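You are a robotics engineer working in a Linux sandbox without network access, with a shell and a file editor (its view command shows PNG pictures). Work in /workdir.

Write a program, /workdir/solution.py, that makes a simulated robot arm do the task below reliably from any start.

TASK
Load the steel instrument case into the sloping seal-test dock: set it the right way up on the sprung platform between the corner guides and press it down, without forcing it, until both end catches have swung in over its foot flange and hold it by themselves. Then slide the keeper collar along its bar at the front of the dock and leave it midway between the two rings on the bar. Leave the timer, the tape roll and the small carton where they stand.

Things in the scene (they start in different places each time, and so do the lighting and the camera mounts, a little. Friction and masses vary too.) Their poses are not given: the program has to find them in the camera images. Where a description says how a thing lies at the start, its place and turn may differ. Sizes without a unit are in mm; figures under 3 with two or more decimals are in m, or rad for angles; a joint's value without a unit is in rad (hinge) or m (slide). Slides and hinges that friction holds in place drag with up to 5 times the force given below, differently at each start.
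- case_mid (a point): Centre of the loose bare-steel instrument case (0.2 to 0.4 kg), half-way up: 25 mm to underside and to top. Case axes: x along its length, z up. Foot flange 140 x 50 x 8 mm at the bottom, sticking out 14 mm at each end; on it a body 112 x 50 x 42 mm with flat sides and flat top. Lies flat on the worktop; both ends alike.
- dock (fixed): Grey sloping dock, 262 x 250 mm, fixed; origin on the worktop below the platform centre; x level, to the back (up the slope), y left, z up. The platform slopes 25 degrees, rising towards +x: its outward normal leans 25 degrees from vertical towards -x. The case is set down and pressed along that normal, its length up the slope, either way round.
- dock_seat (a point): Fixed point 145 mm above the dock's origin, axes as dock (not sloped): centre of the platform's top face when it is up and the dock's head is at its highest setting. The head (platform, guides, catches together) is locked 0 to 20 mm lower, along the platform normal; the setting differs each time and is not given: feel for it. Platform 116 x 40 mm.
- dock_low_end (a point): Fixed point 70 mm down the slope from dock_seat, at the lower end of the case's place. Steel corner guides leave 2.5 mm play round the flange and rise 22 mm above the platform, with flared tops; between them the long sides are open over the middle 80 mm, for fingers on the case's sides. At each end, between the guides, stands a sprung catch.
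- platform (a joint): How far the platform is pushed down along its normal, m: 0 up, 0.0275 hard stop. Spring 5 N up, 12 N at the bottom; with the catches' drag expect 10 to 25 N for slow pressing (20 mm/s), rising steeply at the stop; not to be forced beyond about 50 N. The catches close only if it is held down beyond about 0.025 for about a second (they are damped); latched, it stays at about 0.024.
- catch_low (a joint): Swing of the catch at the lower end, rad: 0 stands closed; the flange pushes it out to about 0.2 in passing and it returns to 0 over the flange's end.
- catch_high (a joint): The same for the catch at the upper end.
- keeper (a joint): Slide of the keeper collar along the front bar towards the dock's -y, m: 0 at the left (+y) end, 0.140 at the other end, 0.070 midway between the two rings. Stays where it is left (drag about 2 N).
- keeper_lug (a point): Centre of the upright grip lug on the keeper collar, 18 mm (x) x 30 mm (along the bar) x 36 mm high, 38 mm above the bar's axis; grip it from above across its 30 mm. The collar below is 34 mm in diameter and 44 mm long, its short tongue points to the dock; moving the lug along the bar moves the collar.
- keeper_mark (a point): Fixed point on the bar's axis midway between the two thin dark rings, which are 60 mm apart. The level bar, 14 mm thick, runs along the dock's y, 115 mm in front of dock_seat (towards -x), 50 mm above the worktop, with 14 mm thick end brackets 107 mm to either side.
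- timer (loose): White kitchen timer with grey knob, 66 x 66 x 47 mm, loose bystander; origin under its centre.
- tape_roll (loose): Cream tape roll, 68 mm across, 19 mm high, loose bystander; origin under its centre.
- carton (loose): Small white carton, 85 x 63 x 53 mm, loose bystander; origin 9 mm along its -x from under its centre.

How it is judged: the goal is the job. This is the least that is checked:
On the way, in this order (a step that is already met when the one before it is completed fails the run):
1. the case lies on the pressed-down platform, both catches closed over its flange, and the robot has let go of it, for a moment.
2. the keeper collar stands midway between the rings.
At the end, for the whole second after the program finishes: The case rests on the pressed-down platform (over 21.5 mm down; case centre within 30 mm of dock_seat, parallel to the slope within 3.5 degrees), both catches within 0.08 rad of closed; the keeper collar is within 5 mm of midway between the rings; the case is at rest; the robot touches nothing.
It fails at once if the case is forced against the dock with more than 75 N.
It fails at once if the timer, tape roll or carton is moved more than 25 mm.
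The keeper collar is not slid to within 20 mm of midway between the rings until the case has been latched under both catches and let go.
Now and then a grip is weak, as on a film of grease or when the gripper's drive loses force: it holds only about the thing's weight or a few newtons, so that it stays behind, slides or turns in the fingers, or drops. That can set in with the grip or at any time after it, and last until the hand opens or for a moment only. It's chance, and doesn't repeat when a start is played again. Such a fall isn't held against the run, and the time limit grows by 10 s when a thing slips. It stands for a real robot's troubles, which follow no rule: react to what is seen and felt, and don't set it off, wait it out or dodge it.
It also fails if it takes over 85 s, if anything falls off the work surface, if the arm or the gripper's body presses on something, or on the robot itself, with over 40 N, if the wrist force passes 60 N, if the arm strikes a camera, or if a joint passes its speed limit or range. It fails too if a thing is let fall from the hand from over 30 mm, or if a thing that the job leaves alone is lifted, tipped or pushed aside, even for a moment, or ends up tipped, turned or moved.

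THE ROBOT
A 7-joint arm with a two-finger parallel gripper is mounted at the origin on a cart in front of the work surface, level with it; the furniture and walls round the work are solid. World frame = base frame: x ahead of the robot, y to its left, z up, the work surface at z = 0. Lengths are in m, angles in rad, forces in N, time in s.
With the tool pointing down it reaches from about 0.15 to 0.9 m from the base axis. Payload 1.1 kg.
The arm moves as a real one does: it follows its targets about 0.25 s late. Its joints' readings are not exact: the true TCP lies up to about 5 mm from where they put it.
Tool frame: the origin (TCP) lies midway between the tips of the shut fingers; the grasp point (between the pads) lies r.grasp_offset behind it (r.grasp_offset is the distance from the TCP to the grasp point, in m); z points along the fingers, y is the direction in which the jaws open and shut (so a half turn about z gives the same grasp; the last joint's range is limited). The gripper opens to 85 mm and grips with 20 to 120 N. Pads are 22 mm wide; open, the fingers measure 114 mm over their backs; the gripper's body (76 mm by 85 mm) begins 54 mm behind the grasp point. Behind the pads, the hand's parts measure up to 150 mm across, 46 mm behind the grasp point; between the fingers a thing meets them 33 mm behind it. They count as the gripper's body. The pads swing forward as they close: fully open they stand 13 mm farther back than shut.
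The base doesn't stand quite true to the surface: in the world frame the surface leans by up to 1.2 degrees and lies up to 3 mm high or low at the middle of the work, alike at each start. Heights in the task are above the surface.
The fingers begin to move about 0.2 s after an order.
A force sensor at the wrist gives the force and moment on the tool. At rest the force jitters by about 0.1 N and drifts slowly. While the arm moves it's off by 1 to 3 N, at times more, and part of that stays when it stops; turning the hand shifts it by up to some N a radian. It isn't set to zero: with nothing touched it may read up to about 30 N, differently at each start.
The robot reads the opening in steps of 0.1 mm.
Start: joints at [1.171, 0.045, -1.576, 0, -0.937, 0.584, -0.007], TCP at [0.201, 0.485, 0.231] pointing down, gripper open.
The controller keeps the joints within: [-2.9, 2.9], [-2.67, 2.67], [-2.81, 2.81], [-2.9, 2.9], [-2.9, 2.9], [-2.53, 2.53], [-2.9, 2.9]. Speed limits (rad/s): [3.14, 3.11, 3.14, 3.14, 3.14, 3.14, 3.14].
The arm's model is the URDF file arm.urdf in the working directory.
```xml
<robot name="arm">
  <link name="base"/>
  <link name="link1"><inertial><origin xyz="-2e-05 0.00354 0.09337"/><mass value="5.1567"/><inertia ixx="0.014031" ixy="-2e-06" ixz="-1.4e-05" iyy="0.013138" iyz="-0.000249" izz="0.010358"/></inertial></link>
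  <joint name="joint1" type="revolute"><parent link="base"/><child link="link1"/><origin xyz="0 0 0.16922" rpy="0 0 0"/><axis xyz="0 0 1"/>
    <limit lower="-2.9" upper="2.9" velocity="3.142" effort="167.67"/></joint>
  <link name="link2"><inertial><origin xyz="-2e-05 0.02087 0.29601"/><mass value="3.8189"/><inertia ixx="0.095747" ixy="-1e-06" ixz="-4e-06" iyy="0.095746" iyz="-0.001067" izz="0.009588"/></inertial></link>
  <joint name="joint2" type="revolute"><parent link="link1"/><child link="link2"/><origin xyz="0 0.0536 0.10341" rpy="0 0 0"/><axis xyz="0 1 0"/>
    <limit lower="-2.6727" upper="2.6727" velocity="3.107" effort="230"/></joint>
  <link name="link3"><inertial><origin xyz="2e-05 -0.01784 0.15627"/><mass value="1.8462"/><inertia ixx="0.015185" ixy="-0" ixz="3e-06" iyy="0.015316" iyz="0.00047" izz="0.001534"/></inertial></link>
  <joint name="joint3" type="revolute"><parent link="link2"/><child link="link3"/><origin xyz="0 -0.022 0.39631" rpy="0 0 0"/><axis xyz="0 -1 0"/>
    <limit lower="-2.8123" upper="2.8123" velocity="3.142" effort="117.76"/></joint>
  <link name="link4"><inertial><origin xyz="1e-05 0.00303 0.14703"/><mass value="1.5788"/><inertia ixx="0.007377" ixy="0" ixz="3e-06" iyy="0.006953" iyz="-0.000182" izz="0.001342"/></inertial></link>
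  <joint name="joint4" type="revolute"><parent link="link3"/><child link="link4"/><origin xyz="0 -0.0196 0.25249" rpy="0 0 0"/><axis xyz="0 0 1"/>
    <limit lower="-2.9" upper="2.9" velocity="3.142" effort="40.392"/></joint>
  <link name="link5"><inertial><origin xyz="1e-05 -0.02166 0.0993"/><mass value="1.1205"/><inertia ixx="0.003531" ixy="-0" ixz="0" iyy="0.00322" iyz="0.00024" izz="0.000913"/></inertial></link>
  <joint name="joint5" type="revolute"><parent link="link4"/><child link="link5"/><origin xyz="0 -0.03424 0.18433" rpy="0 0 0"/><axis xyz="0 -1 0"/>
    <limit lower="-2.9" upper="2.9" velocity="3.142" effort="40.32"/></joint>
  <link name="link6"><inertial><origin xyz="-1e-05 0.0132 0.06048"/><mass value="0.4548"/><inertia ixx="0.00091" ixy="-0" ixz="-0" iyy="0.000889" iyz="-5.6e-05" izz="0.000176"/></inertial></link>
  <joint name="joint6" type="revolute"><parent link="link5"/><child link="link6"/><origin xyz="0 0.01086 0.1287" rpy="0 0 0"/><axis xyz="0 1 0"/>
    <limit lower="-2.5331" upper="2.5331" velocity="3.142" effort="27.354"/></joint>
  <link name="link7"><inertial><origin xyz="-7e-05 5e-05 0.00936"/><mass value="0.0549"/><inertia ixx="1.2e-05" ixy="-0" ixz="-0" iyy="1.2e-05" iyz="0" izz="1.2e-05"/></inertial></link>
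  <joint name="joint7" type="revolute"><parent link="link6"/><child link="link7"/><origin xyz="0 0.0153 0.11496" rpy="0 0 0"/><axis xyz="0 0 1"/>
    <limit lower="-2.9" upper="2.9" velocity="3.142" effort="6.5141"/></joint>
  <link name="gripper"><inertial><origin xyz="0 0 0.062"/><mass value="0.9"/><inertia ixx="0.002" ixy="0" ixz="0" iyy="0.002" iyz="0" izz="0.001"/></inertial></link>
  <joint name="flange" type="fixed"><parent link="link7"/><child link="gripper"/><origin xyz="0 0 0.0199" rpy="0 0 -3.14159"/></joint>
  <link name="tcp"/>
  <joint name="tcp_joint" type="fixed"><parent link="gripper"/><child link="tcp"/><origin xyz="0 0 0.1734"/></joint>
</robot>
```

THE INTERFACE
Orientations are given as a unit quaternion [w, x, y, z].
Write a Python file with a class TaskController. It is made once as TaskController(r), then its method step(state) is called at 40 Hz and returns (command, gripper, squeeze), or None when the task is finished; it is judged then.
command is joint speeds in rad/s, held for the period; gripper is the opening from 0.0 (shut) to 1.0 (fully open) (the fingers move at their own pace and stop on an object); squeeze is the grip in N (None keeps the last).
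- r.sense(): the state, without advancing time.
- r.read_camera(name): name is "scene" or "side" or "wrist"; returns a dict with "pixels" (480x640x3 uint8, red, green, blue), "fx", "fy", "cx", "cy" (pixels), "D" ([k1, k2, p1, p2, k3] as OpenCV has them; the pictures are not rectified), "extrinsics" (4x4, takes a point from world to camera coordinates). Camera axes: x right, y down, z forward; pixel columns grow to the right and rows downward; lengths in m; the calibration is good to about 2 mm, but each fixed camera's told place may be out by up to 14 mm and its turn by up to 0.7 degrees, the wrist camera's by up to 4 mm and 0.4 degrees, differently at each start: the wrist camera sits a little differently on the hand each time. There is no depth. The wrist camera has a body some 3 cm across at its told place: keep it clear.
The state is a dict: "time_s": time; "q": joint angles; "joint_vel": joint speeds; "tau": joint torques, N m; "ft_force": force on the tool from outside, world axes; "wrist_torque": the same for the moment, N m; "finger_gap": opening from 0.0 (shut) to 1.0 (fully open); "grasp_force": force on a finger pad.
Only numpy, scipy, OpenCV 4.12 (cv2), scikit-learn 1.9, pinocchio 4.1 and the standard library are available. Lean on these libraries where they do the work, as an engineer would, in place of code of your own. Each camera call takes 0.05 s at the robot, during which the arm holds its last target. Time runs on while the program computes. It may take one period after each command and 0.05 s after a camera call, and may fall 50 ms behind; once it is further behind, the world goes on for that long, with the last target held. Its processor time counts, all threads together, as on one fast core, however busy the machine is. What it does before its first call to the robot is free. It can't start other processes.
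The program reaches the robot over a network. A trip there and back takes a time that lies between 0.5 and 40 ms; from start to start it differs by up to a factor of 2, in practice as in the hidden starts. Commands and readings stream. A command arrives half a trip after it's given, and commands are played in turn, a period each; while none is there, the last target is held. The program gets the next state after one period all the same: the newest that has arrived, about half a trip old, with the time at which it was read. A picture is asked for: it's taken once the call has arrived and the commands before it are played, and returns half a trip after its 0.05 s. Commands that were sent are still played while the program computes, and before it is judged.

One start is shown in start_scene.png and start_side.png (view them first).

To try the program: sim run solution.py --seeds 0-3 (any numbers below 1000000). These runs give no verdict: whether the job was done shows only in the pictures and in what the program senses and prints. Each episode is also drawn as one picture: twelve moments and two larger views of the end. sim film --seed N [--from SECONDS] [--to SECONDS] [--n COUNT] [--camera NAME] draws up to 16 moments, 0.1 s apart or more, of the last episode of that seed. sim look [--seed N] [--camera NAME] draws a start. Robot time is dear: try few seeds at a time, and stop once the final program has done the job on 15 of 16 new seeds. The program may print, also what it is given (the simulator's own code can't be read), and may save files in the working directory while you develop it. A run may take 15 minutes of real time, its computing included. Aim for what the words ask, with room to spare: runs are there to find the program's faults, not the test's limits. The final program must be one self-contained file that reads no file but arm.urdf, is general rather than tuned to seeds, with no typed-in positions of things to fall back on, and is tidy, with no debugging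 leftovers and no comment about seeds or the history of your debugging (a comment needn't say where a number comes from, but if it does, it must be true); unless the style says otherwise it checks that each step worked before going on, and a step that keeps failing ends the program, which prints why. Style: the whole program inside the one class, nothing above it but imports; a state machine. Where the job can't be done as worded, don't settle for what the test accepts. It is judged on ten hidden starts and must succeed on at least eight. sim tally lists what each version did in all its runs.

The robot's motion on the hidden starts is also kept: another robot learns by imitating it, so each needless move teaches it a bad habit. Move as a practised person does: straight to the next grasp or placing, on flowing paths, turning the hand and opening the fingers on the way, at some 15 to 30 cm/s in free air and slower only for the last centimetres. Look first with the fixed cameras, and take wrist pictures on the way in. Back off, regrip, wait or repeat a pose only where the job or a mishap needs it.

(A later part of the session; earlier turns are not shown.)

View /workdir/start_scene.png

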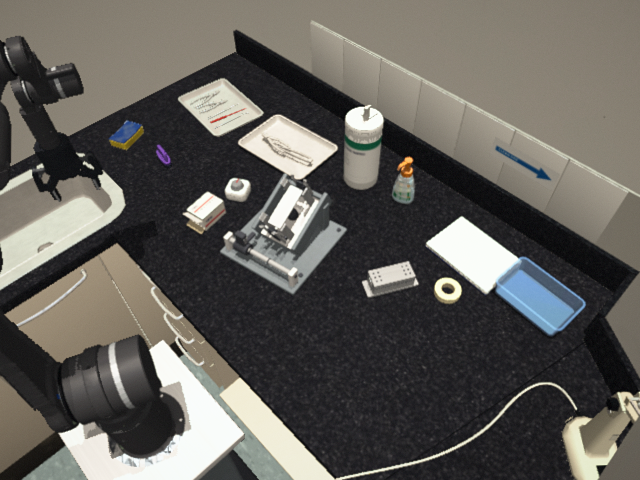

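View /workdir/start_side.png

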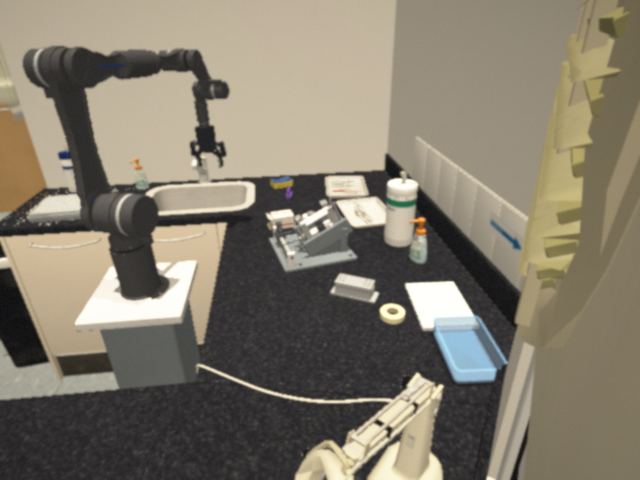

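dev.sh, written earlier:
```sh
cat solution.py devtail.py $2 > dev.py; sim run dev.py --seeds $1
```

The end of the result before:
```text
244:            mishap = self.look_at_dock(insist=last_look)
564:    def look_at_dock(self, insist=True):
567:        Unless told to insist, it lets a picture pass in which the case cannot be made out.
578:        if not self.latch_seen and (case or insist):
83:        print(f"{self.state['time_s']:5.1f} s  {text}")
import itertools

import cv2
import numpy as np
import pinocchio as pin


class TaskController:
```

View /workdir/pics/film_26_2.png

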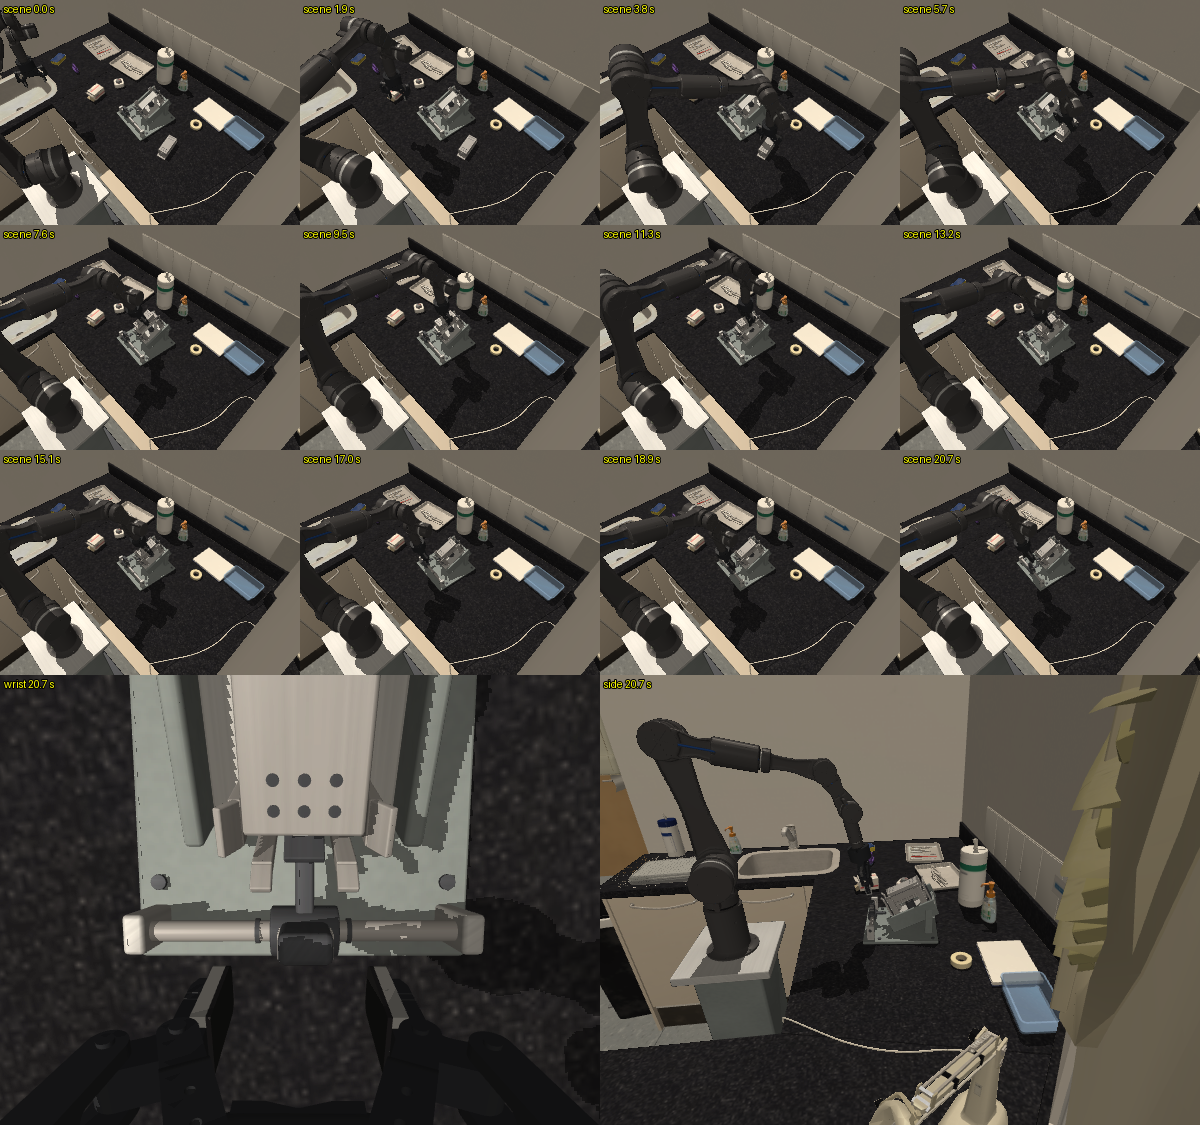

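```bash
cd /workdir && sim run solution.py --seeds 100-103
```

```text
seed 100: ran (17.72 s)
  peaks (forces smoothed over 0.04 s; joint_speed as a share of its limit): {'wrist_N': 25.86, 'joint_speed': 0.58}
  printed:
     16.4 s  done: case latched, keeper seen -0.3 mm off
seed 101: ran (20.17 s, 0.08 s of it while the program computed)
  peaks (forces smoothed over 0.04 s; joint_speed as a share of its limit): {'wrist_N': 26.44, 'joint_speed': 0.18}
  printed:
      5.3 s  the case is slipping in the fingers
      5.4 s  the case has left the fingers
     18.8 s  done: case latched, keeper seen -0.9 mm off
seed 102: ran (21.19 s)
  peaks (forces smoothed over 0.04 s; joint_speed as a share of its limit): {'wrist_N': 26.09, 'joint_speed': 0.27}
  printed:
      5.6 s  the case is slipping in the fingers
      5.7 s  the case has left the fingers
     19.8 s  done: case latched, keeper seen -0.6 mm off
seed 103: ran (18.22 s)
  peaks (forces smoothed over 0.04 s; joint_speed as a share of its limit): {'wrist_N': 27.66, 'joint_speed': 0.27}
  printed:
     16.8 s  done: case latched, keeper seen -1.2 mm off
seed 100 drawn, picture: /workdir/pics/film_30_100.png
seed 101 drawn, picture: /workdir/pics/film_30_101.png
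seed 102 drawn, picture: /workdir/pics/film_30_102.png
seed 103 drawn, picture: /workdir/pics/film_30_103.png
4 run
```

View /workdir/pics/film_30_101.png

View /workdir/pics/film_30_102.png

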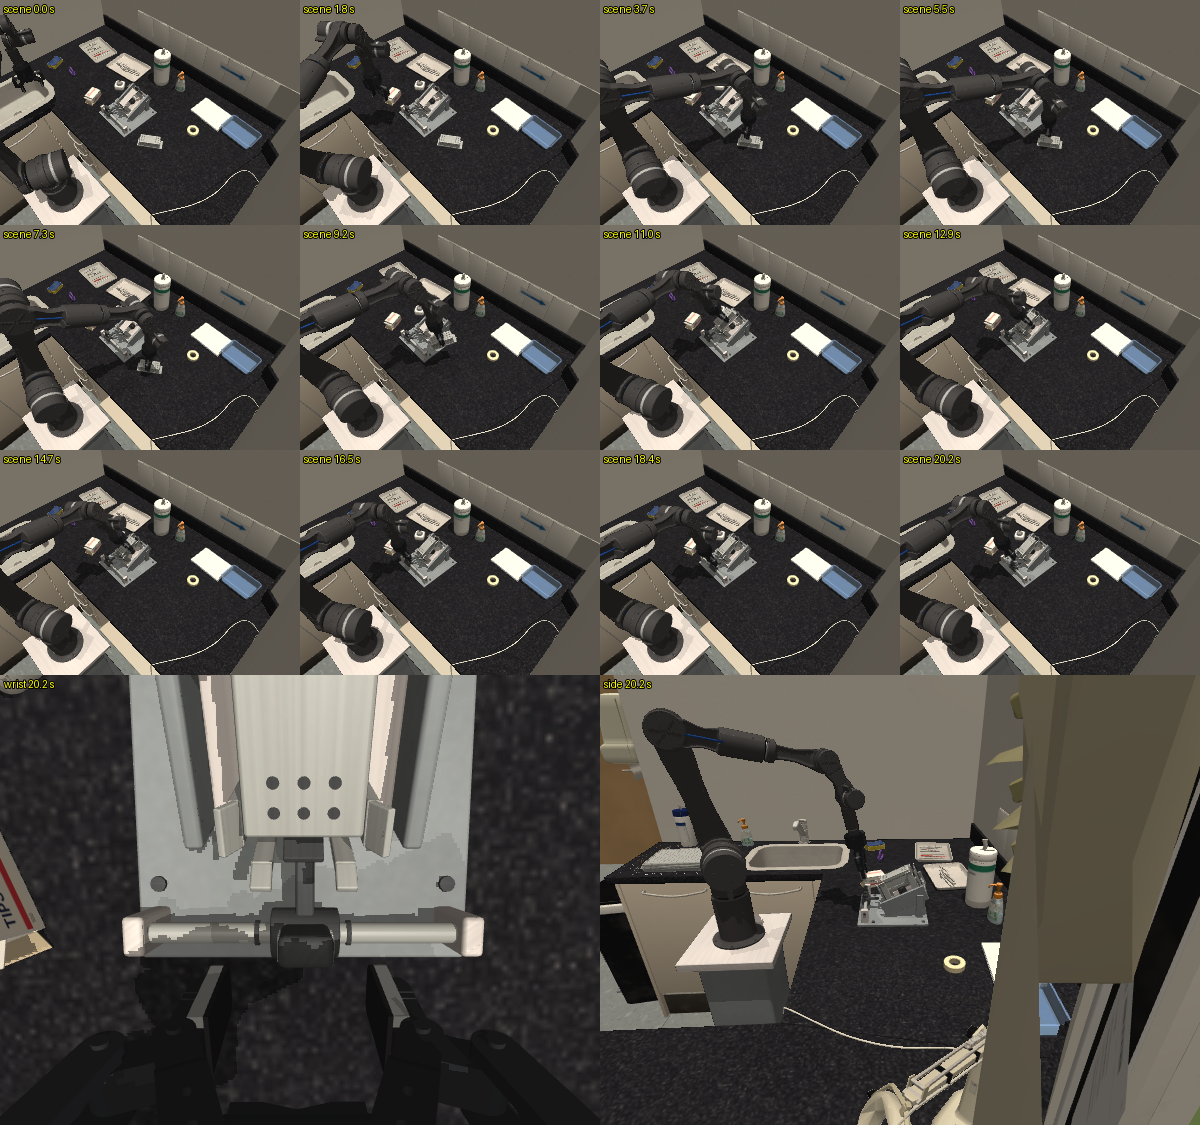

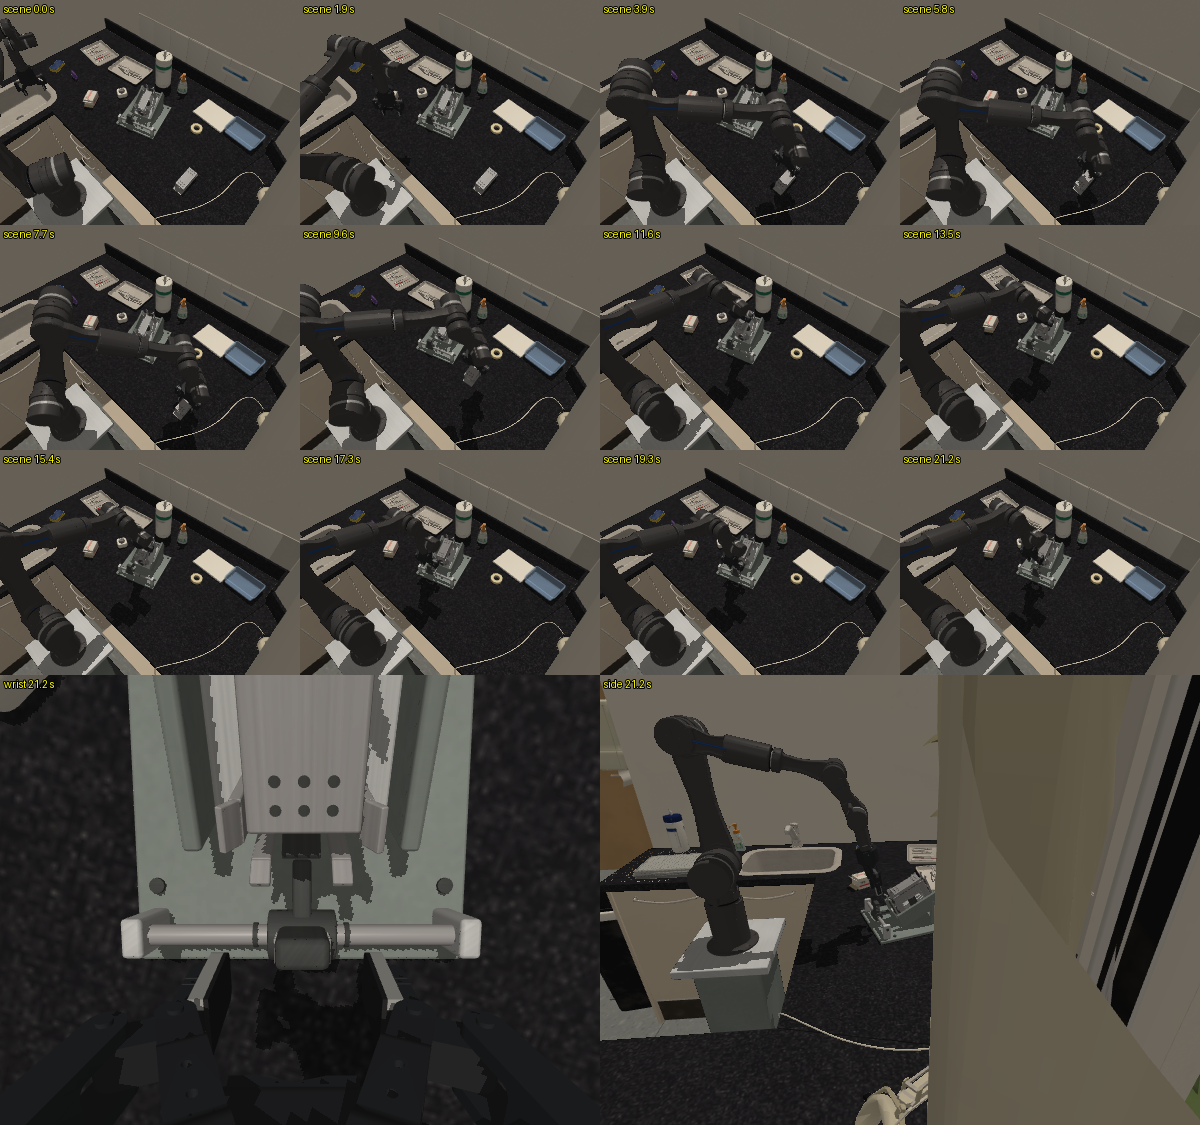

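```bash
cd /workdir && sim film --seed 101 --from 4.0 --to 8.5 --n 16 --camera wrist; sim run solution.py --seeds 104-107
```

```text
picture: /workdir/pics/part_2_101.png
seed 104: ran (18.05 s)
  peaks (forces smoothed over 0.04 s; joint_speed as a share of its limit): {'wrist_N': 25.43, 'joint_speed': 0.26}
  printed:
     16.7 s  done: case latched, keeper seen -1.2 mm off
seed 105: ran (18.08 s)
  peaks (forces smoothed over 0.04 s; joint_speed as a share of its limit): {'wrist_N': 25.01, 'joint_speed': 0.21}
  printed:
     16.7 s  done: case latched, keeper seen +0.0 mm off
seed 106: ran (18.44 s)
  peaks (forces smoothed over 0.04 s; joint_speed as a share of its limit): {'wrist_N': 25.67, 'joint_speed': 0.38}
  printed:
     17.1 s  done: case latched, keeper seen +0.3 mm off
seed 107: stopped at 17.37 s: the force at the wrist passed 60 N (17.37 s)
  peaks (forces smoothed over 0.04 s; joint_speed as a share of its limit): {'wrist_N': 61.69, 'joint_speed': 0.3}
  printed:
      9.5 s  a catch does not give way
     14.7 s  no stop felt: the fingers slide on the case
     17.3 s  the case jams on the way in
seed 104 drawn, picture: /workdir/pics/film_34_104.png
seed 105 drawn, picture: /workdir/pics/film_34_105.png
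seed 106 drawn, picture: /workdir/pics/film_34_106.png
seed 107 drawn, picture: /workdir/pics/film_34_107.png
4 run
```

View /workdir/pics/part_2_101.png

View /workdir/pics/film_34_107.png

```bash
cd /workdir && sim film --seed 107 --from 8.0 --to 17.3 --n 16 --camera wrist; sim film --seed 107 --from 8.0 --to 17.3 --n 16 --camera side; cat devtail.py pr.py
```

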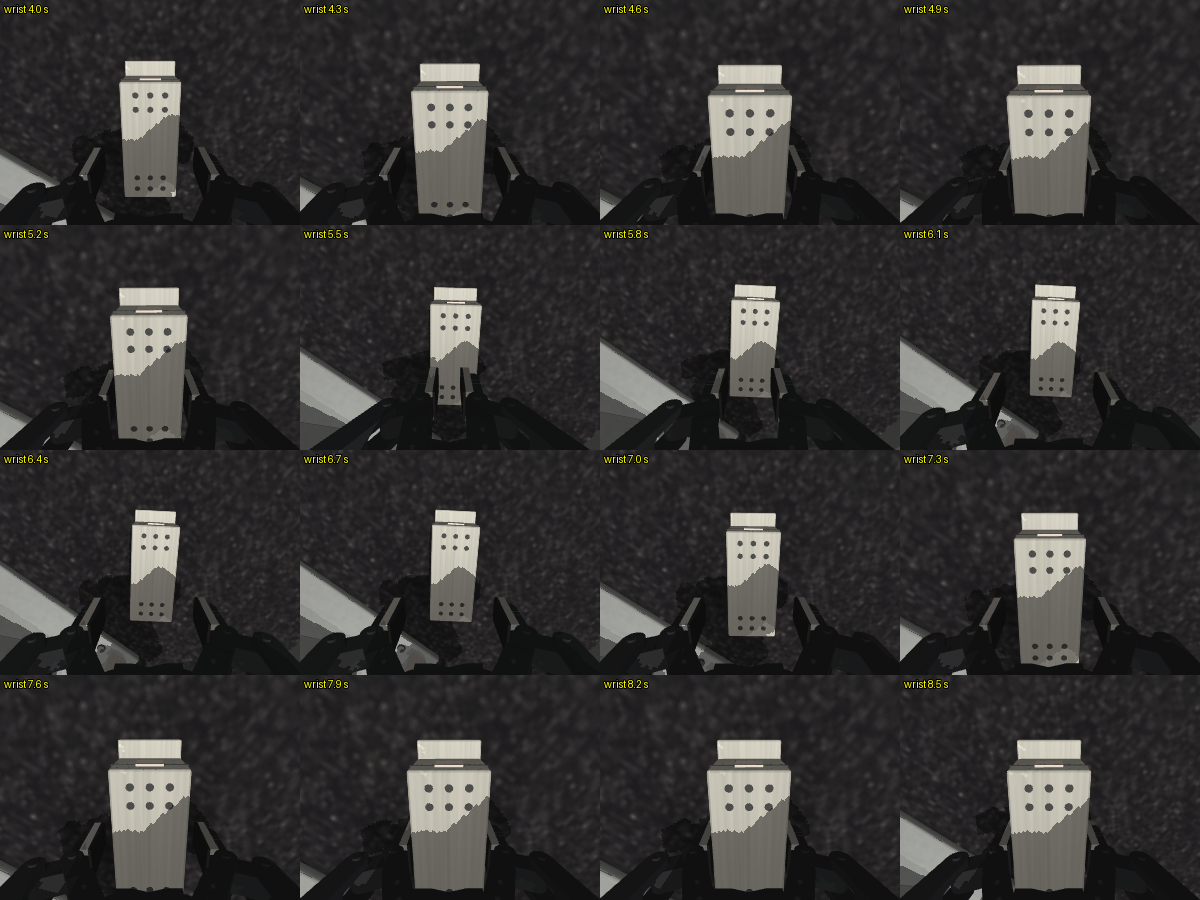

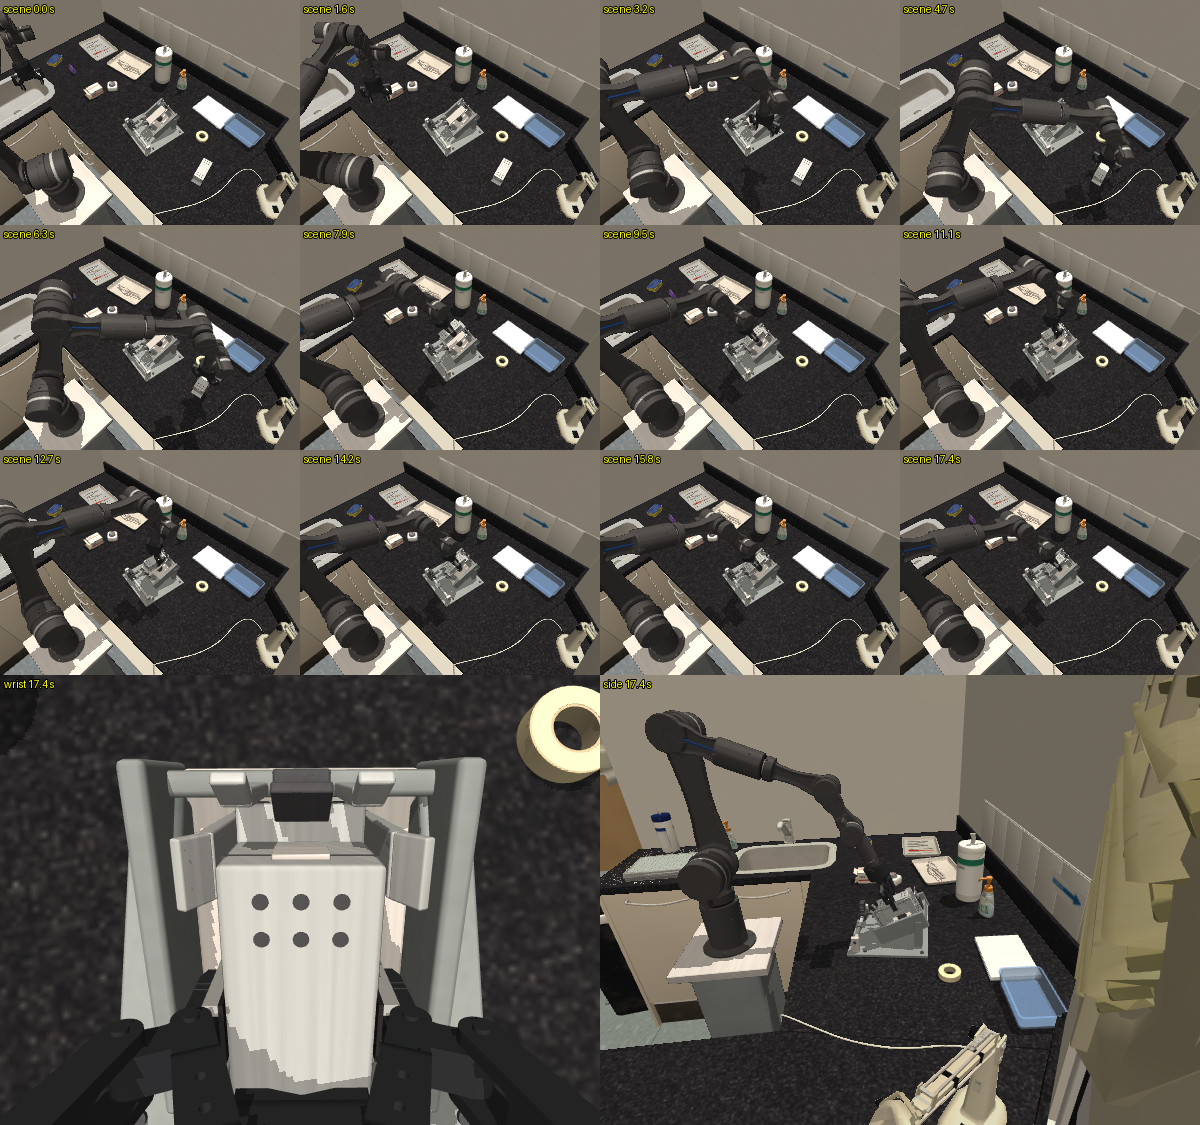

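```text
picture: /workdir/pics/part_3_107.png
picture: /workdir/pics/part_4_107.png

import pickle, glob, time
Base = TaskController
class TaskController(Base):
    def __init__(s, r):
        s.L=[]; s.F=[]; s.dbg=None; s.t0=None
        Base.__init__(s, r)
    def fit(s, pic, prior, others=(), search=0.0):
        t=time.process_time(); b=Base.fit(s,pic,prior,others,search)
        s.F.append(dict(t=s.state['time_s'],pic=pic,prior=prior,others=others,search=search,out=b,cpu=time.process_time()-t)); return b
    def press(s):
        print('head %.1f keeper %.1f dock %s'%(*(s.dock['slides']*1e3),np.round(s.to_vector(s.dock['T']),3)))
        nxt=yield from Base.press(s)
        return nxt
    def dump(s):
        F=[dict(f,pic={k:x for k,x in f['pic'].items() if k not in('log','grey')}) for f in s.F]
        if not hasattr(s,'n'): s.n='%d'%(time.time()*100%1e6); print('log',s.n)
        pickle.dump((s.L,F,s.mount),open(f'/workdir/d/r_{s.n}.pkl','wb'))
    def report(s,text,then=None):
        if 'contact' in text or 'jams' in text: s.dump()
        return Base.report(s,text,then)
    def step(s, st):
        try: out=Base.step(s,st)
        except Exception:
            import traceback; traceback.print_exc(); print(traceback.format_exc()); out=None
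        s.L.append(dict(fz=s.force-s.free_force,st=st,target=s.target.copy(),hand=s.to_vector(s.hand),dbg=s.dbg,tries=dict(s.tries),open=s.opening)); s.dbg=None
        if out is None: s.dump()
        return out
from an import *
L,F,M=pickle.load(open(f'd/r_{sys.argv[1]}.pkl','rb')); t0,t1=map(float,sys.argv[2:4])
D=[f['out'] for f in F if len(f['out']['shape']['tones'])>5 and f['t']<t0+.01 and f['out']['match']>.65 and f['others']][-1]
C=[f for f in F if len(f['out']['shape']['tones'])<5 and f['t']<t0+.01 and f['out']['match']>.65][-1]; held=np.linalg.inv(C['others'][0]['T'])@C['out']['T']
S=D['T']@v.seat; l0=[l for l in L if l['st']['time_s']>t0][0]; print('head',D['slides'])
for l in L[::int(sys.argv[4]) if len(sys.argv)>4 else 1]:
    if t0<l['st']['time_s']<t1:
        g=lambda x:show(np.linalg.inv(S)@v.pose(x[:3],*x[3:])@held@v.pose((0,0,-.025)))
        print('%.2f'%l['st']['time_s'],g(l['hand']),g(l['target'])[:3],(l['st']['ft_force']-l0['st']['ft_force'])@S[:3,:3],100*(l['st']['wrist_torque']-l0['st']['wrist_torque'])@S[:3,:3],'%.1f %.1f'%(l['st']['finger_gap']*85,l['st']['grasp_force']))
```

View /workdir/pics/part_3_107.png

```bash
cd /workdir && bash dev.sh 107-107
```

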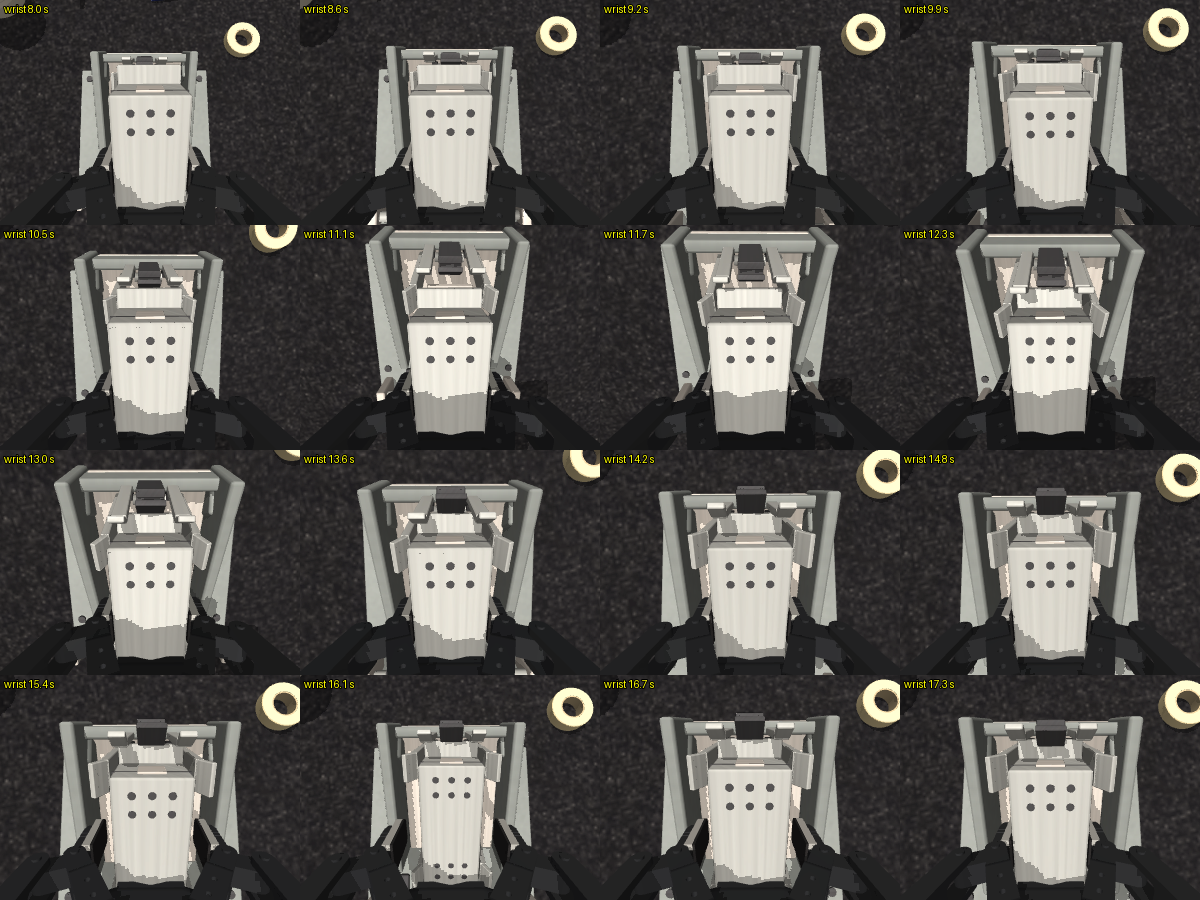

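```text
seed 107: stopped at 17.37 s: the force at the wrist passed 60 N (17.37 s)
  peaks (forces smoothed over 0.04 s; joint_speed as a share of its limit): {'wrist_N': 61.69, 'joint_speed': 0.3}
  printed:
    head -17.1 keeper 59.3 dock [ 0.565 -0.045  0.002 -0.2    0.01   0.016]
      9.5 s  a catch does not give way
    head -17.1 keeper 59.3 dock [ 0.565 -0.045  0.002 -0.2    0.01   0.016]
     14.7 s  no stop felt: the fingers slide on the case
    head -17.2 keeper 59.3 dock [ 0.564 -0.046  0.002 -0.2    0.004  0.02 ]
    log 106522
     17.3 s  the case jams on the way in
seed 107 drawn, picture: /workdir/pics/film_35_107.png
1 run
```

```bash
cd /workdir && python pr.py 106522 8.3 15.2 3; python an.py 106522 f | tail -30
```

```text
head [-0.   0.1]
8.33 [ 1.4 -0.2 32.3  0.   0.1 -0.1] [-0. -0. 19.] [-0.6 -0.2 -0.4] [-0.5  0.9  0.8] 49.0 73.5
8.41 [ 1.   0.2 28.6  0.1  0.  -0.1] [-0. -0. 16.] [-0.3 -0.4 -0.4] [-1.1  1.3  1.4] 49.0 73.5
8.48 [ 0.9  0.5 25.3  0.1 -0.  -0. ] [-0. -0. 13.] [ 0.3 -0.3 -0. ] [1.  0.3 0.6] 49.0 73.5
8.56 [ 0.9  0.9 22.1  0.1 -0.1  0. ] [-0. -0. 10.] [ 0.  -0.1 -0.5] [-0.3  1.1  0.2] 49.0 73.5
8.63 [ 0.9  1.1 19.   0.1 -0.1  0. ] [-0. -0.  7.] [-0.2  0.4 -0.2] [1.2 0.9 0.5] 49.0 73.5
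8.71 [ 0.9  1.  15.9  0.1 -0.1  0. ] [-0. -0.  4.] [ 0.2 -0.1  0.4] [0.4 1.1 1.1] 49.0 73.5
8.78 [ 0.8  0.8 12.9  0.1 -0.1  0. ] [ 0. -0.  1.] [-0.1 -0.1 -0.3] [-0.9  1.8  1.1] 49.0 73.5
8.86 [ 0.8  0.7  9.8  0.  -0.1  0. ] [-0. -0. -2.] [ 0.2 -0.1  0.1] [-0.3 -0.1  0.3] 49.0 73.5
8.93 [ 0.8  0.6  6.8  0.  -0.1  0. ] [ 0. -0. -5.] [-0.2  0.2 -0.2] [-0.9  0.5  0.7] 49.0 73.5
9.01 [ 0.8  0.5  3.7 -0.  -0.1  0. ] [-0. -0. -8.] [-0.3 -0.1  0.1] [0.7 1.8 1.3] 49.0 73.5
9.08 [ 0.8  0.3  0.7 -0.  -0.1  0. ] [ -0.  -0. -11.] [-0.3 -0.1 -0. ] [-1.2  0.4 -0.7] 49.0 73.5
9.16 [ 0.8  0.2 -2.3 -0.  -0.1  0. ] [ -0.  -0. -14.] [-0.6  0.1 -0.4] [-0.5  1.8 -0.7] 49.0 73.5
9.23 [ 0.9  0.1 -5.3 -0.  -0.1  0. ] [ -0.  -0. -17.] [-0.3  0.2 -0.2] [-0.9  1.4  0.7] 49.0 73.5
9.31 [ 0.9  0.1 -8.3 -0.  -0.1  0. ] [ -0.  -0. -20.] [-0.4  0.1 -0.4] [-0.7 -0.2  0.2] 49.0 73.5
9.38 [  0.6   0.1 -11.   -0.   -0.    0. ] [ -0.   -0.  -22.5] [-6.   0.1 19.2] [ -0.9 -19.4  -6.6] 49.0 75.5
9.46 [ -0.3   0.1 -13.2  -0.    0.1  -0. ] [ -0.1  -0.  -24. ] [-9.5  1.  23. ] [48.2 21.7  6.4] 49.0 76.2
9.53 [ -0.9  -0.  -16.2  -0.    0.2  -0. ] [ -0.   -0.  -12.4] [-5.4  0.4  0.7] [ 0.7 93.  -6. ] 48.6 108.8
9.61 [ -1.    0.  -19.1  -0.    0.2  -0. ] [-0.  -0.  -9.9] [-1.4  0.1  3.6] [ 9.1 45.9 -3. ] 48.6 109.3
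9.68 [ -1.   -0.  -19.1  -0.    0.2  -0. ] [-0.  -0.  -6.9] [-2.   0.3  4.1] [13.1 64.4 -3.6] 48.6 109.3
9.76 [ -1.1  -0.2 -18.1   0.    0.2  -0. ] [-0.1 -0.  -3.6] [0.  0.7 2.8] [20.4 20.5 -3.4] 48.6 109.4
9.83 [ -1.8  -1.3 -15.3   0.2   0.6  -0.2] [-0.2 -0.  -0.3] [-0.9 -0.3 -0.4] [-4.3  1.8 -0.5] 48.6 109.2
9.91 [ -1.7  -1.6 -11.3   0.2   1.3  -0.2] [-0.3  0.   1.3] [-0.9 -0.7 -0.7] [-1.3  2.  -0.7] 48.6 109.2
9.98 [ 0.5 -0.9 -5.7  0.1  1.9 -0.1] [-0.6 -0.   3.2] [-0.1  0.2 -0. ] [ 1.2 -3.2  0.4] 48.6 109.1
10.06 [ 2.5 -0.4 -1.1  0.   2.8 -0. ] [-0.9 -0.   5.2] [ 0.3  0.4 -0.2] [  0.8 -10.2   0.7] 48.6 109.0
10.13 [ 2.8 -0.4  1.5  0.   4.2 -0. ] [-1.3 -0.   7.3] [ 0.1 -0.1 -0.5] [-0.9 -8.4  0.7] 48.6 109.0
10.21 [ 2.5 -0.4  3.4 -0.   5.8 -0.1] [-1.8 -0.   9.6] [ 0.4  0.1 -0.6] [ -1.3 -11.3   0.3] 48.6 108.9
10.28 [ 2.1 -0.5  5.3 -0.   7.5 -0.1] [-2.4 -0.  11.9] [-0.6 -0.1 -0.1] [ -1.5 -16.2   1.3] 48.6 108.9
10.36 [ 1.8 -0.6  7.4 -0.   9.3 -0.1] [-3.  -0.  14.2] [ 0.  -0.  -0.5] [ -1.4 -21.7   1.3] 48.6 108.9
10.43 [ 1.5 -0.6  9.5 -0.  11.2 -0.1] [-3.6 -0.  16.4] [-0.3 -0.2 -0. ] [ -1.6 -25.9   1.9] 48.6 108.9
10.51 [ 1.1 -0.6 11.6 -0.  13.  -0.1] [-4.3 -0.  18.6] [-0.2  0.3 -0.2] [ -1.4 -29.2   2.8] 48.6 108.9
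10.58 [ 0.6 -0.6 13.8 -0.  14.9 -0.1] [-4.9 -0.  20.5] [-0.1 -0.1 -0.6] [ -2.6 -34.3   1.6] 48.6 108.9
10.66 [ 0.1 -0.5 16.  -0.  16.6 -0.1] [-5.4 -0.  22.2] [-0.2 -0.5 -0.4] [ -1.6 -37.8   2.4] 48.6 108.9
10.73 [-0.4 -0.5 18.  -0.  18.3 -0.1] [-5.8 -0.  23.4] [ 0.1 -0.  -0. ] [ -3.1 -41.7   3. ] 48.6 108.9
10.81 [-0.9 -0.5 19.9 -0.  19.7 -0.1] [-6.   0.  24.1] [0.  0.1 0.1] [ -3.  -46.3   2.2] 48.6 108.9
10.88 [-1.7 -0.4 21.6 -0.  21.  -0. ] [-6.1 -0.  23.3] [ 0.4 -0.1  0.4] [ -3.8 -49.3   3.7] 48.6 108.9
10.96 [-2.7 -0.3 22.8 -0.  22.1 -0. ] [-6.1 -0.  20.3] [0.5 0.  0.2] [ -2.3 -51.4   2.4] 48.6 108.9
11.03 [-3.5 -0.2 23.3 -0.  22.8 -0. ] [-6.1 -0.  17.3] [-0.2  0.2 -0. ] [ -3.  -52.3   3.7] 48.6 108.9
11.11 [-4.  -0.1 22.8 -0.  23.3 -0. ] [-6.1 -0.  14.3] [-0.3  0.1  0.1] [ -3.3 -54.5   2.6] 48.6 108.9
11.18 [-4.6 -0.  21.3  0.  23.5 -0. ] [-6.1 -0.  11.3] [-0.3 -0.3 -0.1] [ -3.4 -54.7   3.2] 48.6 108.9
11.26 [-5.6 -0.1 19.2  0.  23.8 -0. ] [-6.1 -0.   8.3] [-0.1 -0.3 -0.7] [ -3.5 -56.7   4.2] 48.6 108.9
11.33 [-6.9 -0.2 17.   0.  24.1 -0. ] [-6.1 -0.   5.8] [-0.4 -0.1 -0.3] [ -3.7 -51.3   3. ] 48.6 108.9
11.41 [-7.3 -0.2 14.3  0.  24.2 -0. ] [-6.1 -0.   4.3] [-0.2  0.1 -0.2] [ -4.8 -55.3   2.9] 48.6 108.9
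11.55 [-6.9 -0.1  9.2  0.  24.2 -0. ] [-6.5  0.3  1.9] [-0.1  0.  -0.1] [ -4.7 -56.7   4.5] 48.6 108.9
11.62 [-6.4 -0.1  7.1  0.  24.1 -0. ] [-6.5  0.3  0.4] [ 0.3  0.2 -0.3] [ -3.3 -57.    4.1] 48.6 108.9
11.70 [-5.9  0.1  5.4 -0.  24.2  0.1] [-6.5  0.3 -1.1] [-0.6 -0.3 -0. ] [ -4.4 -53.3   2.7] 48.6 108.9
11.78 [-4.5  0.4  3.5 -0.1 24.3  0.2] [-6.5  0.3 -2.6] [ 0.9 -0.1  3.9] [ -3.6 -66.9   1.8] 48.6 109.0
11.85 [-3.9  0.4  2.1 -0.2 24.4  0.2] [-6.5  0.3 -4.1] [ 0.9 -0.   4.3] [  0.3 -64.1   3.3] 48.6 109.1
11.93 [-3.9  0.4  0.7 -0.2 24.6  0.2] [-6.5  0.3 -5.6] [1.3 0.2 4.8] [ -0.4 -75.4   4.1] 48.6 109.1
12.00 [-3.9  0.4 -0.9 -0.2 24.6  0.2] [-6.5  0.3 -7.1] [1.8 0.1 5. ] [  0.2 -90.5   3.4] 48.6 109.2
12.07 [-4.1  0.4 -2.2 -0.2 24.7  0.2] [-6.5  0.3 -8.6] [ 1.9 -0.1  6.1] [ -2.1 -92.7   2.3] 48.6 109.4
12.15 [-4.4  0.4 -3.6 -0.2 24.8  0.2] [ -6.5   0.3 -10.1] [2.2 0.2 6.9] [ -2.5 -94.9   2.9] 48.6 109.4
12.22 [-4.8  0.4 -5.  -0.2 24.8  0.2] [ -6.5   0.3 -10.4] [2.5 0.2 7.2] [ -3.8 -98.    3. ] 48.6 109.5
12.30 [-5.2  0.3 -6.4 -0.2 24.9  0.2] [ -6.5   0.3 -10.6] [2.8 0.2 7.4] [  -3.7 -101.2    3. ] 48.6 109.5
12.38 [-5.4  0.3 -7.5 -0.2 25.   0.2] [ -6.5   0.3 -10.9] [3.2 0.3 7.9] [  -3.  -107.8    4.6] 48.6 109.6
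12.45 [-5.5  0.3 -8.4 -0.2 25.   0.2] [ -5.9   0.3 -12.7] [ 2.9 -0.   8. ] [  -5.  -101.6    3.7] 48.6 109.6
12.53 [-5.4  0.3 -9.  -0.2 24.9  0.2] [ -5.4   0.3 -14.6] [ 1.5 -0.4  7.7] [ -9.2 -70.    4.4] 48.6 109.6
12.60 [-5.1  0.4 -9.9 -0.2 24.8  0.2] [ -4.9   0.3 -16.4] [-0.3 -0.4  9.2] [-12.2 -28.8   3.7] 48.6 109.6
12.68 [ -5.2   0.4 -12.8  -0.2  24.3   0.3] [ -4.5   0.3 -18.1] [ 0.  -0.3  8.5] [-17.6 -41.    4.5] 48.6 109.6
12.75 [ -5.5   0.5 -14.9  -0.3  23.5   0.3] [ -4.    0.3 -19.7] [-0.   0.2  8.8] [  1.1 -39.5   4.5] 48.6 109.7
12.82 [ -5.5   0.5 -16.1  -0.4  22.6   0.4] [ -3.6   0.3 -21.4] [-0.4  0.2  8.8] [  4.1 -31.5   3.1] 48.6 109.7
12.90 [ -5.1   0.2 -17.3  -0.4  21.5   0.3] [ -3.2   0.3 -23. ] [-0.7  0.4  8.8] [  3.4 -23.1   3.7] 48.6 109.7
12.97 [ -4.5  -0.  -18.5  -0.3  20.5   0.3] [ -2.8   0.3 -24.5] [-1.1  0.1  8.4] [ -1.6 -18.3   3.1] 48.6 109.7
13.05 [ -4.   -0.1 -20.   -0.3  19.4   0.3] [ -2.5   0.3 -26. ] [-1.3 -0.2  8.9] [ -8.3 -13.7   2.3] 48.6 109.7
13.12 [ -3.4  -0.  -21.5  -0.3  18.3   0.2] [ -2.1   0.3 -27.5] [-1.3 -0.4  8.7] [-12.5 -11.6   0.5] 48.6 109.7
13.20 [ -2.8   0.1 -23.   -0.2  17.2   0.2] [ -1.8   0.3 -29. ] [-1.6 -0.2  9.2] [-14.   -9.3   0.8] 48.6 109.7
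13.28 [ -2.4   0.1 -24.5  -0.2  16.1   0.2] [ -1.5   0.3 -30.4] [-1.6 -0.3  9.3] [-13.7  -8.2   1.7] 48.6 109.7
13.35 [ -2.    0.2 -26.   -0.2  15.    0.3] [ -1.3   0.3 -31.8] [-1.8 -0.4  9.4] [-10.1  -5.5   1.8] 48.6 109.7
13.43 [ -1.8   0.3 -27.5  -0.2  14.    0.3] [ -1.    0.3 -33.2] [-2.4 -0.4  9.9] [-6.   1.7  0.4] 48.6 109.7
13.50 [ -1.8   0.3 -28.9  -0.2  12.9   0.3] [ -0.8   0.3 -34.5] [-2.8 -0.2  9.8] [-5.3  8.6 -0.7] 48.6 109.7
13.57 [ -1.9   0.4 -30.4  -0.2  11.9   0.3] [ -0.6   0.3 -35.8] [-3.3 -0.1  9.8] [-2.3 15.1  0.3] 48.6 109.7
13.65 [ -1.9   0.3 -31.8  -0.2  10.9   0.3] [ -0.5   0.3 -37.1] [-3.1 -0.3  9.5] [-0.5 20.6  0.5] 48.6 109.7
13.72 [ -1.9   0.3 -33.2  -0.2   9.8   0.3] [ -0.3   0.3 -38.4] [-3.6 -0.1  9.3] [ 0.9 24.2 -0.4] 48.6 109.7
13.80 [ -1.8   0.4 -34.5  -0.2   8.8   0.3] [ -0.2   0.3 -39.7] [-3.2 -0.  10.5] [ 4.  38.6 -0. ] 48.6 109.8
13.88 [ -1.7   0.3 -35.8  -0.2   7.7   0.3] [ -0.2   0.3 -41. ] [-3.4  0.3 10.7] [ 7.9 41.9 -0.4] 48.6 109.8
13.95 [ -1.6   0.3 -37.1  -0.2   6.6   0.3] [ -0.1   0.3 -42.2] [-3.8  0.3 11. ] [ 9.5 45.  -0.2] 48.6 109.8
14.03 [ -1.6   0.4 -38.5  -0.2   5.6   0.3] [ -0.1   0.3 -43.5] [-4.2  0.1  9.1] [ 9.9 35.   0.8] 48.6 109.9
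14.10 [ -1.5   0.4 -39.9  -0.2   4.5   0.3] [ -0.1   0.3 -44.1] [-4.2 -0.1  9.5] [14.4 32.6  1.8] 48.6 109.9
14.18 [ -1.4   0.4 -41.2  -0.2   3.4   0.3] [ -0.1   0.3 -44.5] [-3.5  0.4  9.4] [15.1 28.9  1.6] 48.6 109.9
14.25 [ -1.1   0.4 -42.2  -0.2   2.5   0.3] [ -0.1   0.3 -44.8] [-1.7  0.   9.3] [15.5 39.7  3.6] 48.6 110.1
14.32 [ -1.    0.4 -42.8  -0.2   1.9   0.3] [ -0.1   0.3 -45.1] [-1.1  0.1 10.2] [12.4 74.2  1.2] 48.6 110.1
14.40 [ -0.9   0.4 -43.3  -0.2   1.5   0.3] [ -0.1   0.3 -45.5] [-1.3 -0.2  9.8] [ 9.9 76.9  0.8] 48.6 110.1
14.47 [ -1.    0.4 -43.8  -0.2   1.3   0.3] [ -0.1   0.3 -45.8] [-1.3  0.1 10.4] [ 8.6 80.7  1.1] 48.6 110.1
14.55 [ -0.9   0.4 -44.3  -0.2   1.2   0.3] [ -0.1   0.3 -46.1] [-1.2  0.3  9. ] [10.3 87.9  0.2] 48.6 110.1
14.62 [ -0.9   0.4 -44.6  -0.2   1.2   0.3] [ -0.1   0.3 -46.5] [-2.   0.4 10. ] [14.2 98.8  0.2] 48.6 110.1
14.70 [ -0.9   0.3 -44.7  -0.2   1.1   0.3] [ -0.1   0.3 -46.7] [-2.4  0.3 10.5] [ 13.1 105.9   0.6] 48.6 110.1
14.78 [ -0.9   0.3 -44.8  -0.2   1.1   0.3] [ -0.1   0.3 -46.7] [-2.6  0.2 10.6] [ 13.5 110.4   0.1] 48.6 110.1
14.85 [ -0.9   0.3 -44.9  -0.2   1.1   0.3] [ -0.1   0.3 -46.7] [-2.8  0.5 10.6] [ 13.9 115.2   0.7] 48.6 110.1
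14.93 [ -0.9   0.3 -45.   -0.2   1.1   0.3] [ -0.1   0.3 -46.7] [-3.4  0.2 10.8] [  8.9 100.3  -0.9] 49.2 60.2
15.00 [  2.9   0.8 -45.   -0.2   0.5   0.4] [ -0.1   0.3 -46.7] [2.4 0.4 2.8] [  0.4 -34.6   0.6] 59.3 0.0
15.07 [  3.2   0.8 -45.   -0.2   0.5   0.4] [ -0.1   0.3 -46.7] [1.4 0.2 3.3] [ -1.9 -29.2   1.5] 69.2 0.0
15.15 [  3.2   0.8 -45.   -0.2   0.5   0.4] [ -0.1   0.3 -46.7] [1.4 0.  3.3] [ -1.1 -28.8   1.2] 70.0 0.0
2.7 dock [564.5 -46.7   1.4 -11.5   0.7   0.4] [-17.3  59.4] m0.91 s2.0 cpu19 
2.7 case [ 540.9 -407.9   24.9   10.2   -0.    -0. ]  m0.00 s0.0 cpu3 inhand [ -10.4 -343.2 -222.2  -12.4    0.1    0. ] indock [  -5.7 -358.4 -128.    23.7   22.6    9.1]
3.6 dock [565.9 -44.5   2.2 -11.4   0.6   0.3] [-17.4  59.2] m0.83 s0.4 cpu8 
3.6 case [ 535.6 -403.8   21.8    9.6   -0.1   -0.1]  m1.00 s12.0 cpu11 inhand [  15.8 -105.8 -180.6   -1.1   -0.    -0. ] indock [ -14.5 -358.1 -128.8   22.9   22.6    8.8]
3.9 dock [566.3 -43.3   3.4 -11.4   0.6   0.3] [-17.5  59.1] m1.00 s0.0 cpu3 
3.9 case [ 535.8 -404.8   20.5    9.6   -0.2   -0.6]  m0.73 s12.0 cpu7 inhand [   7.2  -38.5 -135.8   -0.3   -0.3   -0.6] indock [ -14.6 -359.1 -130.2   22.9   22.5    8.3]
4.3 dock [565.9 -44.5   2.2 -11.4   0.6   0.3] [-17.4  59.2] m0.00 s0.0 cpu0 
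4.3 case [ 535.9 -404.4   20.9    9.6   -0.2   -0.4]  m0.97 s12.0 cpu7 inhand [ -0.6  -4.5 -77.7   0.    0.2   0. ] indock [ -14.5 -358.7 -129.9   22.9   22.6    8.6]
5.3 case [ 536.  -406.2   20.4    9.7   -0.1    0.5]  m0.98 s6.0 cpu12 inhand [-1.  -0.4 10.1  0.1  0.2  1.1] indock [ -14.3 -360.4 -130.4   23.    22.7    9.5]
5.3 dock [565.9 -44.5   2.2 -11.4   0.6   0.3] [-17.4  59.2] m0.00 s0.0 cpu0 
5.9 case [ 531.9 -403.1   44.     9.7    0.3    1. ]  m0.98 s6.0 cpu20 inhand [-1.  -0.3 10.   0.1  0.2  1.1] indock [  -8.7 -358.1 -107.1   23.1   23.1   10. ]
5.9 dock [565.9 -44.5   2.2 -11.4   0.6   0.3] [-17.4  59.2] m0.00 s0.0 cpu0 
6.2 case [ 535.3 -397.7  112.2    8.3   -1.6    0.4]  m0.98 s6.0 cpu16 inhand [-1.  -0.3 10.1  0.   0.2  1.1] indock [  21.5 -351.7  -45.9   21.3   21.4    8.7]
6.2 dock [565.9 -44.5   2.2 -11.4   0.6   0.3] [-17.4  59.2] m0.00 s0.0 cpu3 
7.3 case [ 527.2 -152.7  250.8  -10.4  -23.1    0.3]  m0.99 s6.0 cpu11 inhand [-0.9 -0.3  9.8  0.   0.   1.1] indock [  26.6 -112.3  102.4    1.1    1.3    0.4]
7.3 dock [566.1 -45.1   2.  -11.4   0.8   0.6] [-17.1  59.2] m0.98 s1.0 cpu4 
7.6 case [528.2 -88.2 246.  -11.7 -24.1   0.6]  m0.97 s6.0 cpu16 inhand [-1.1 -0.4 10.   0.1  0.3  1.1] indock [ 12.9 -47.4 103.3   0.    0.1  -0. ]
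7.6 dock [565.6 -45.7   2.9 -11.4   0.7   0.7] [-16.9  59.3] m0.81 s0.5 cpu7 
7.9 case [534.7 -50.5 231.8 -12.  -24.5   0.9]  m0.98 s6.0 cpu16 inhand [-1.  -0.4 10.2  0.   0.3  1.1] indock [ 6.  -7.9 89.5 -0.2 -0.3 -0. ]
7.9 dock [565.1 -45.4   2.5 -11.5   0.6   0.9] [-17.1  59.3] m0.99 s1.6 cpu12 
11.5 case [553.9 -46.4 181.2 -11.3  -1.2   0.6]  m1.00 s6.0 cpu11 inhand [-1.4 -0.5 11.2  0.2 -0.7  0.8] indock [ 2.9 -0.3 35.7  0.2 23.2 -0.3]
15.4 dock [564.  -45.6   2.1 -11.5   0.3   1.1] [-17.2  59.3] m0.98 s0.0 cpu7 
15.4 case [572.9 -49.5 130.9 -12.4 -24.6   1.1]  m0.92 s6.0 cpu12 inhand [-4.  -1.4 13.2 -0.2 -0.6  0.6] indock [  1.1   0.3 -18.3  -0.3   0.   -0.2]
15.4 case [552.8 -45.9 160.5 -12.8  21.7  -1.6]  m0.67 s4.6 cpu11 inhand [-10.5  -1.8  48.5  -1.4  45.7  -2.6] indock [-5.1  0.4 17.1 -2.4 46.3 -3.8]
15.4 case [642.1 -64.6 162.7 167.5  24.   -1.5]  m0.89 s6.0 cpu8 inhand [ 73.6  -1.6  13.3 179.6  -0.1  -0.9] indock [ 78.7  -0.1 -18.9 179.5  -0.6  -0.1]
15.4 case [622.1 -62.6 127.9 167.  -23.4   3.4]  m0.35 s4.8 cpu11 inhand [ 41.2  -4.  -10.3 178.4 -47.5   4.5] indock [ 46.1  -2.7 -42.2 177.4 -48.    5.8]
15.5 dock [564.1 -45.6   2.  -11.5   0.3   1.1] [-17.2  59.3] m0.98 s0.0 cpu12 
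15.5 case [572.8 -49.3 130.8 -12.4 -24.5   1.3]  m0.91 s6.0 cpu7 inhand [-3.5 -1.1 13.4 -0.3 -0.5  0.8] indock [  1.1   0.6 -18.3  -0.4   0.2  -0.1]
16.9 case [572.9 -49.5 130.2 -12.5 -24.4   1.5]  m0.93 s6.0 cpu11 inhand [-0.7 -0.6 11.1 -0.1  0.1  0.1] indock [  1.    0.4 -19.   -0.5   0.3   0.1]
16.9 dock [564.2 -45.6   1.9 -11.5   0.2   1.1] [-17.2  59.3] m0.90 s0.0 cpu12
```

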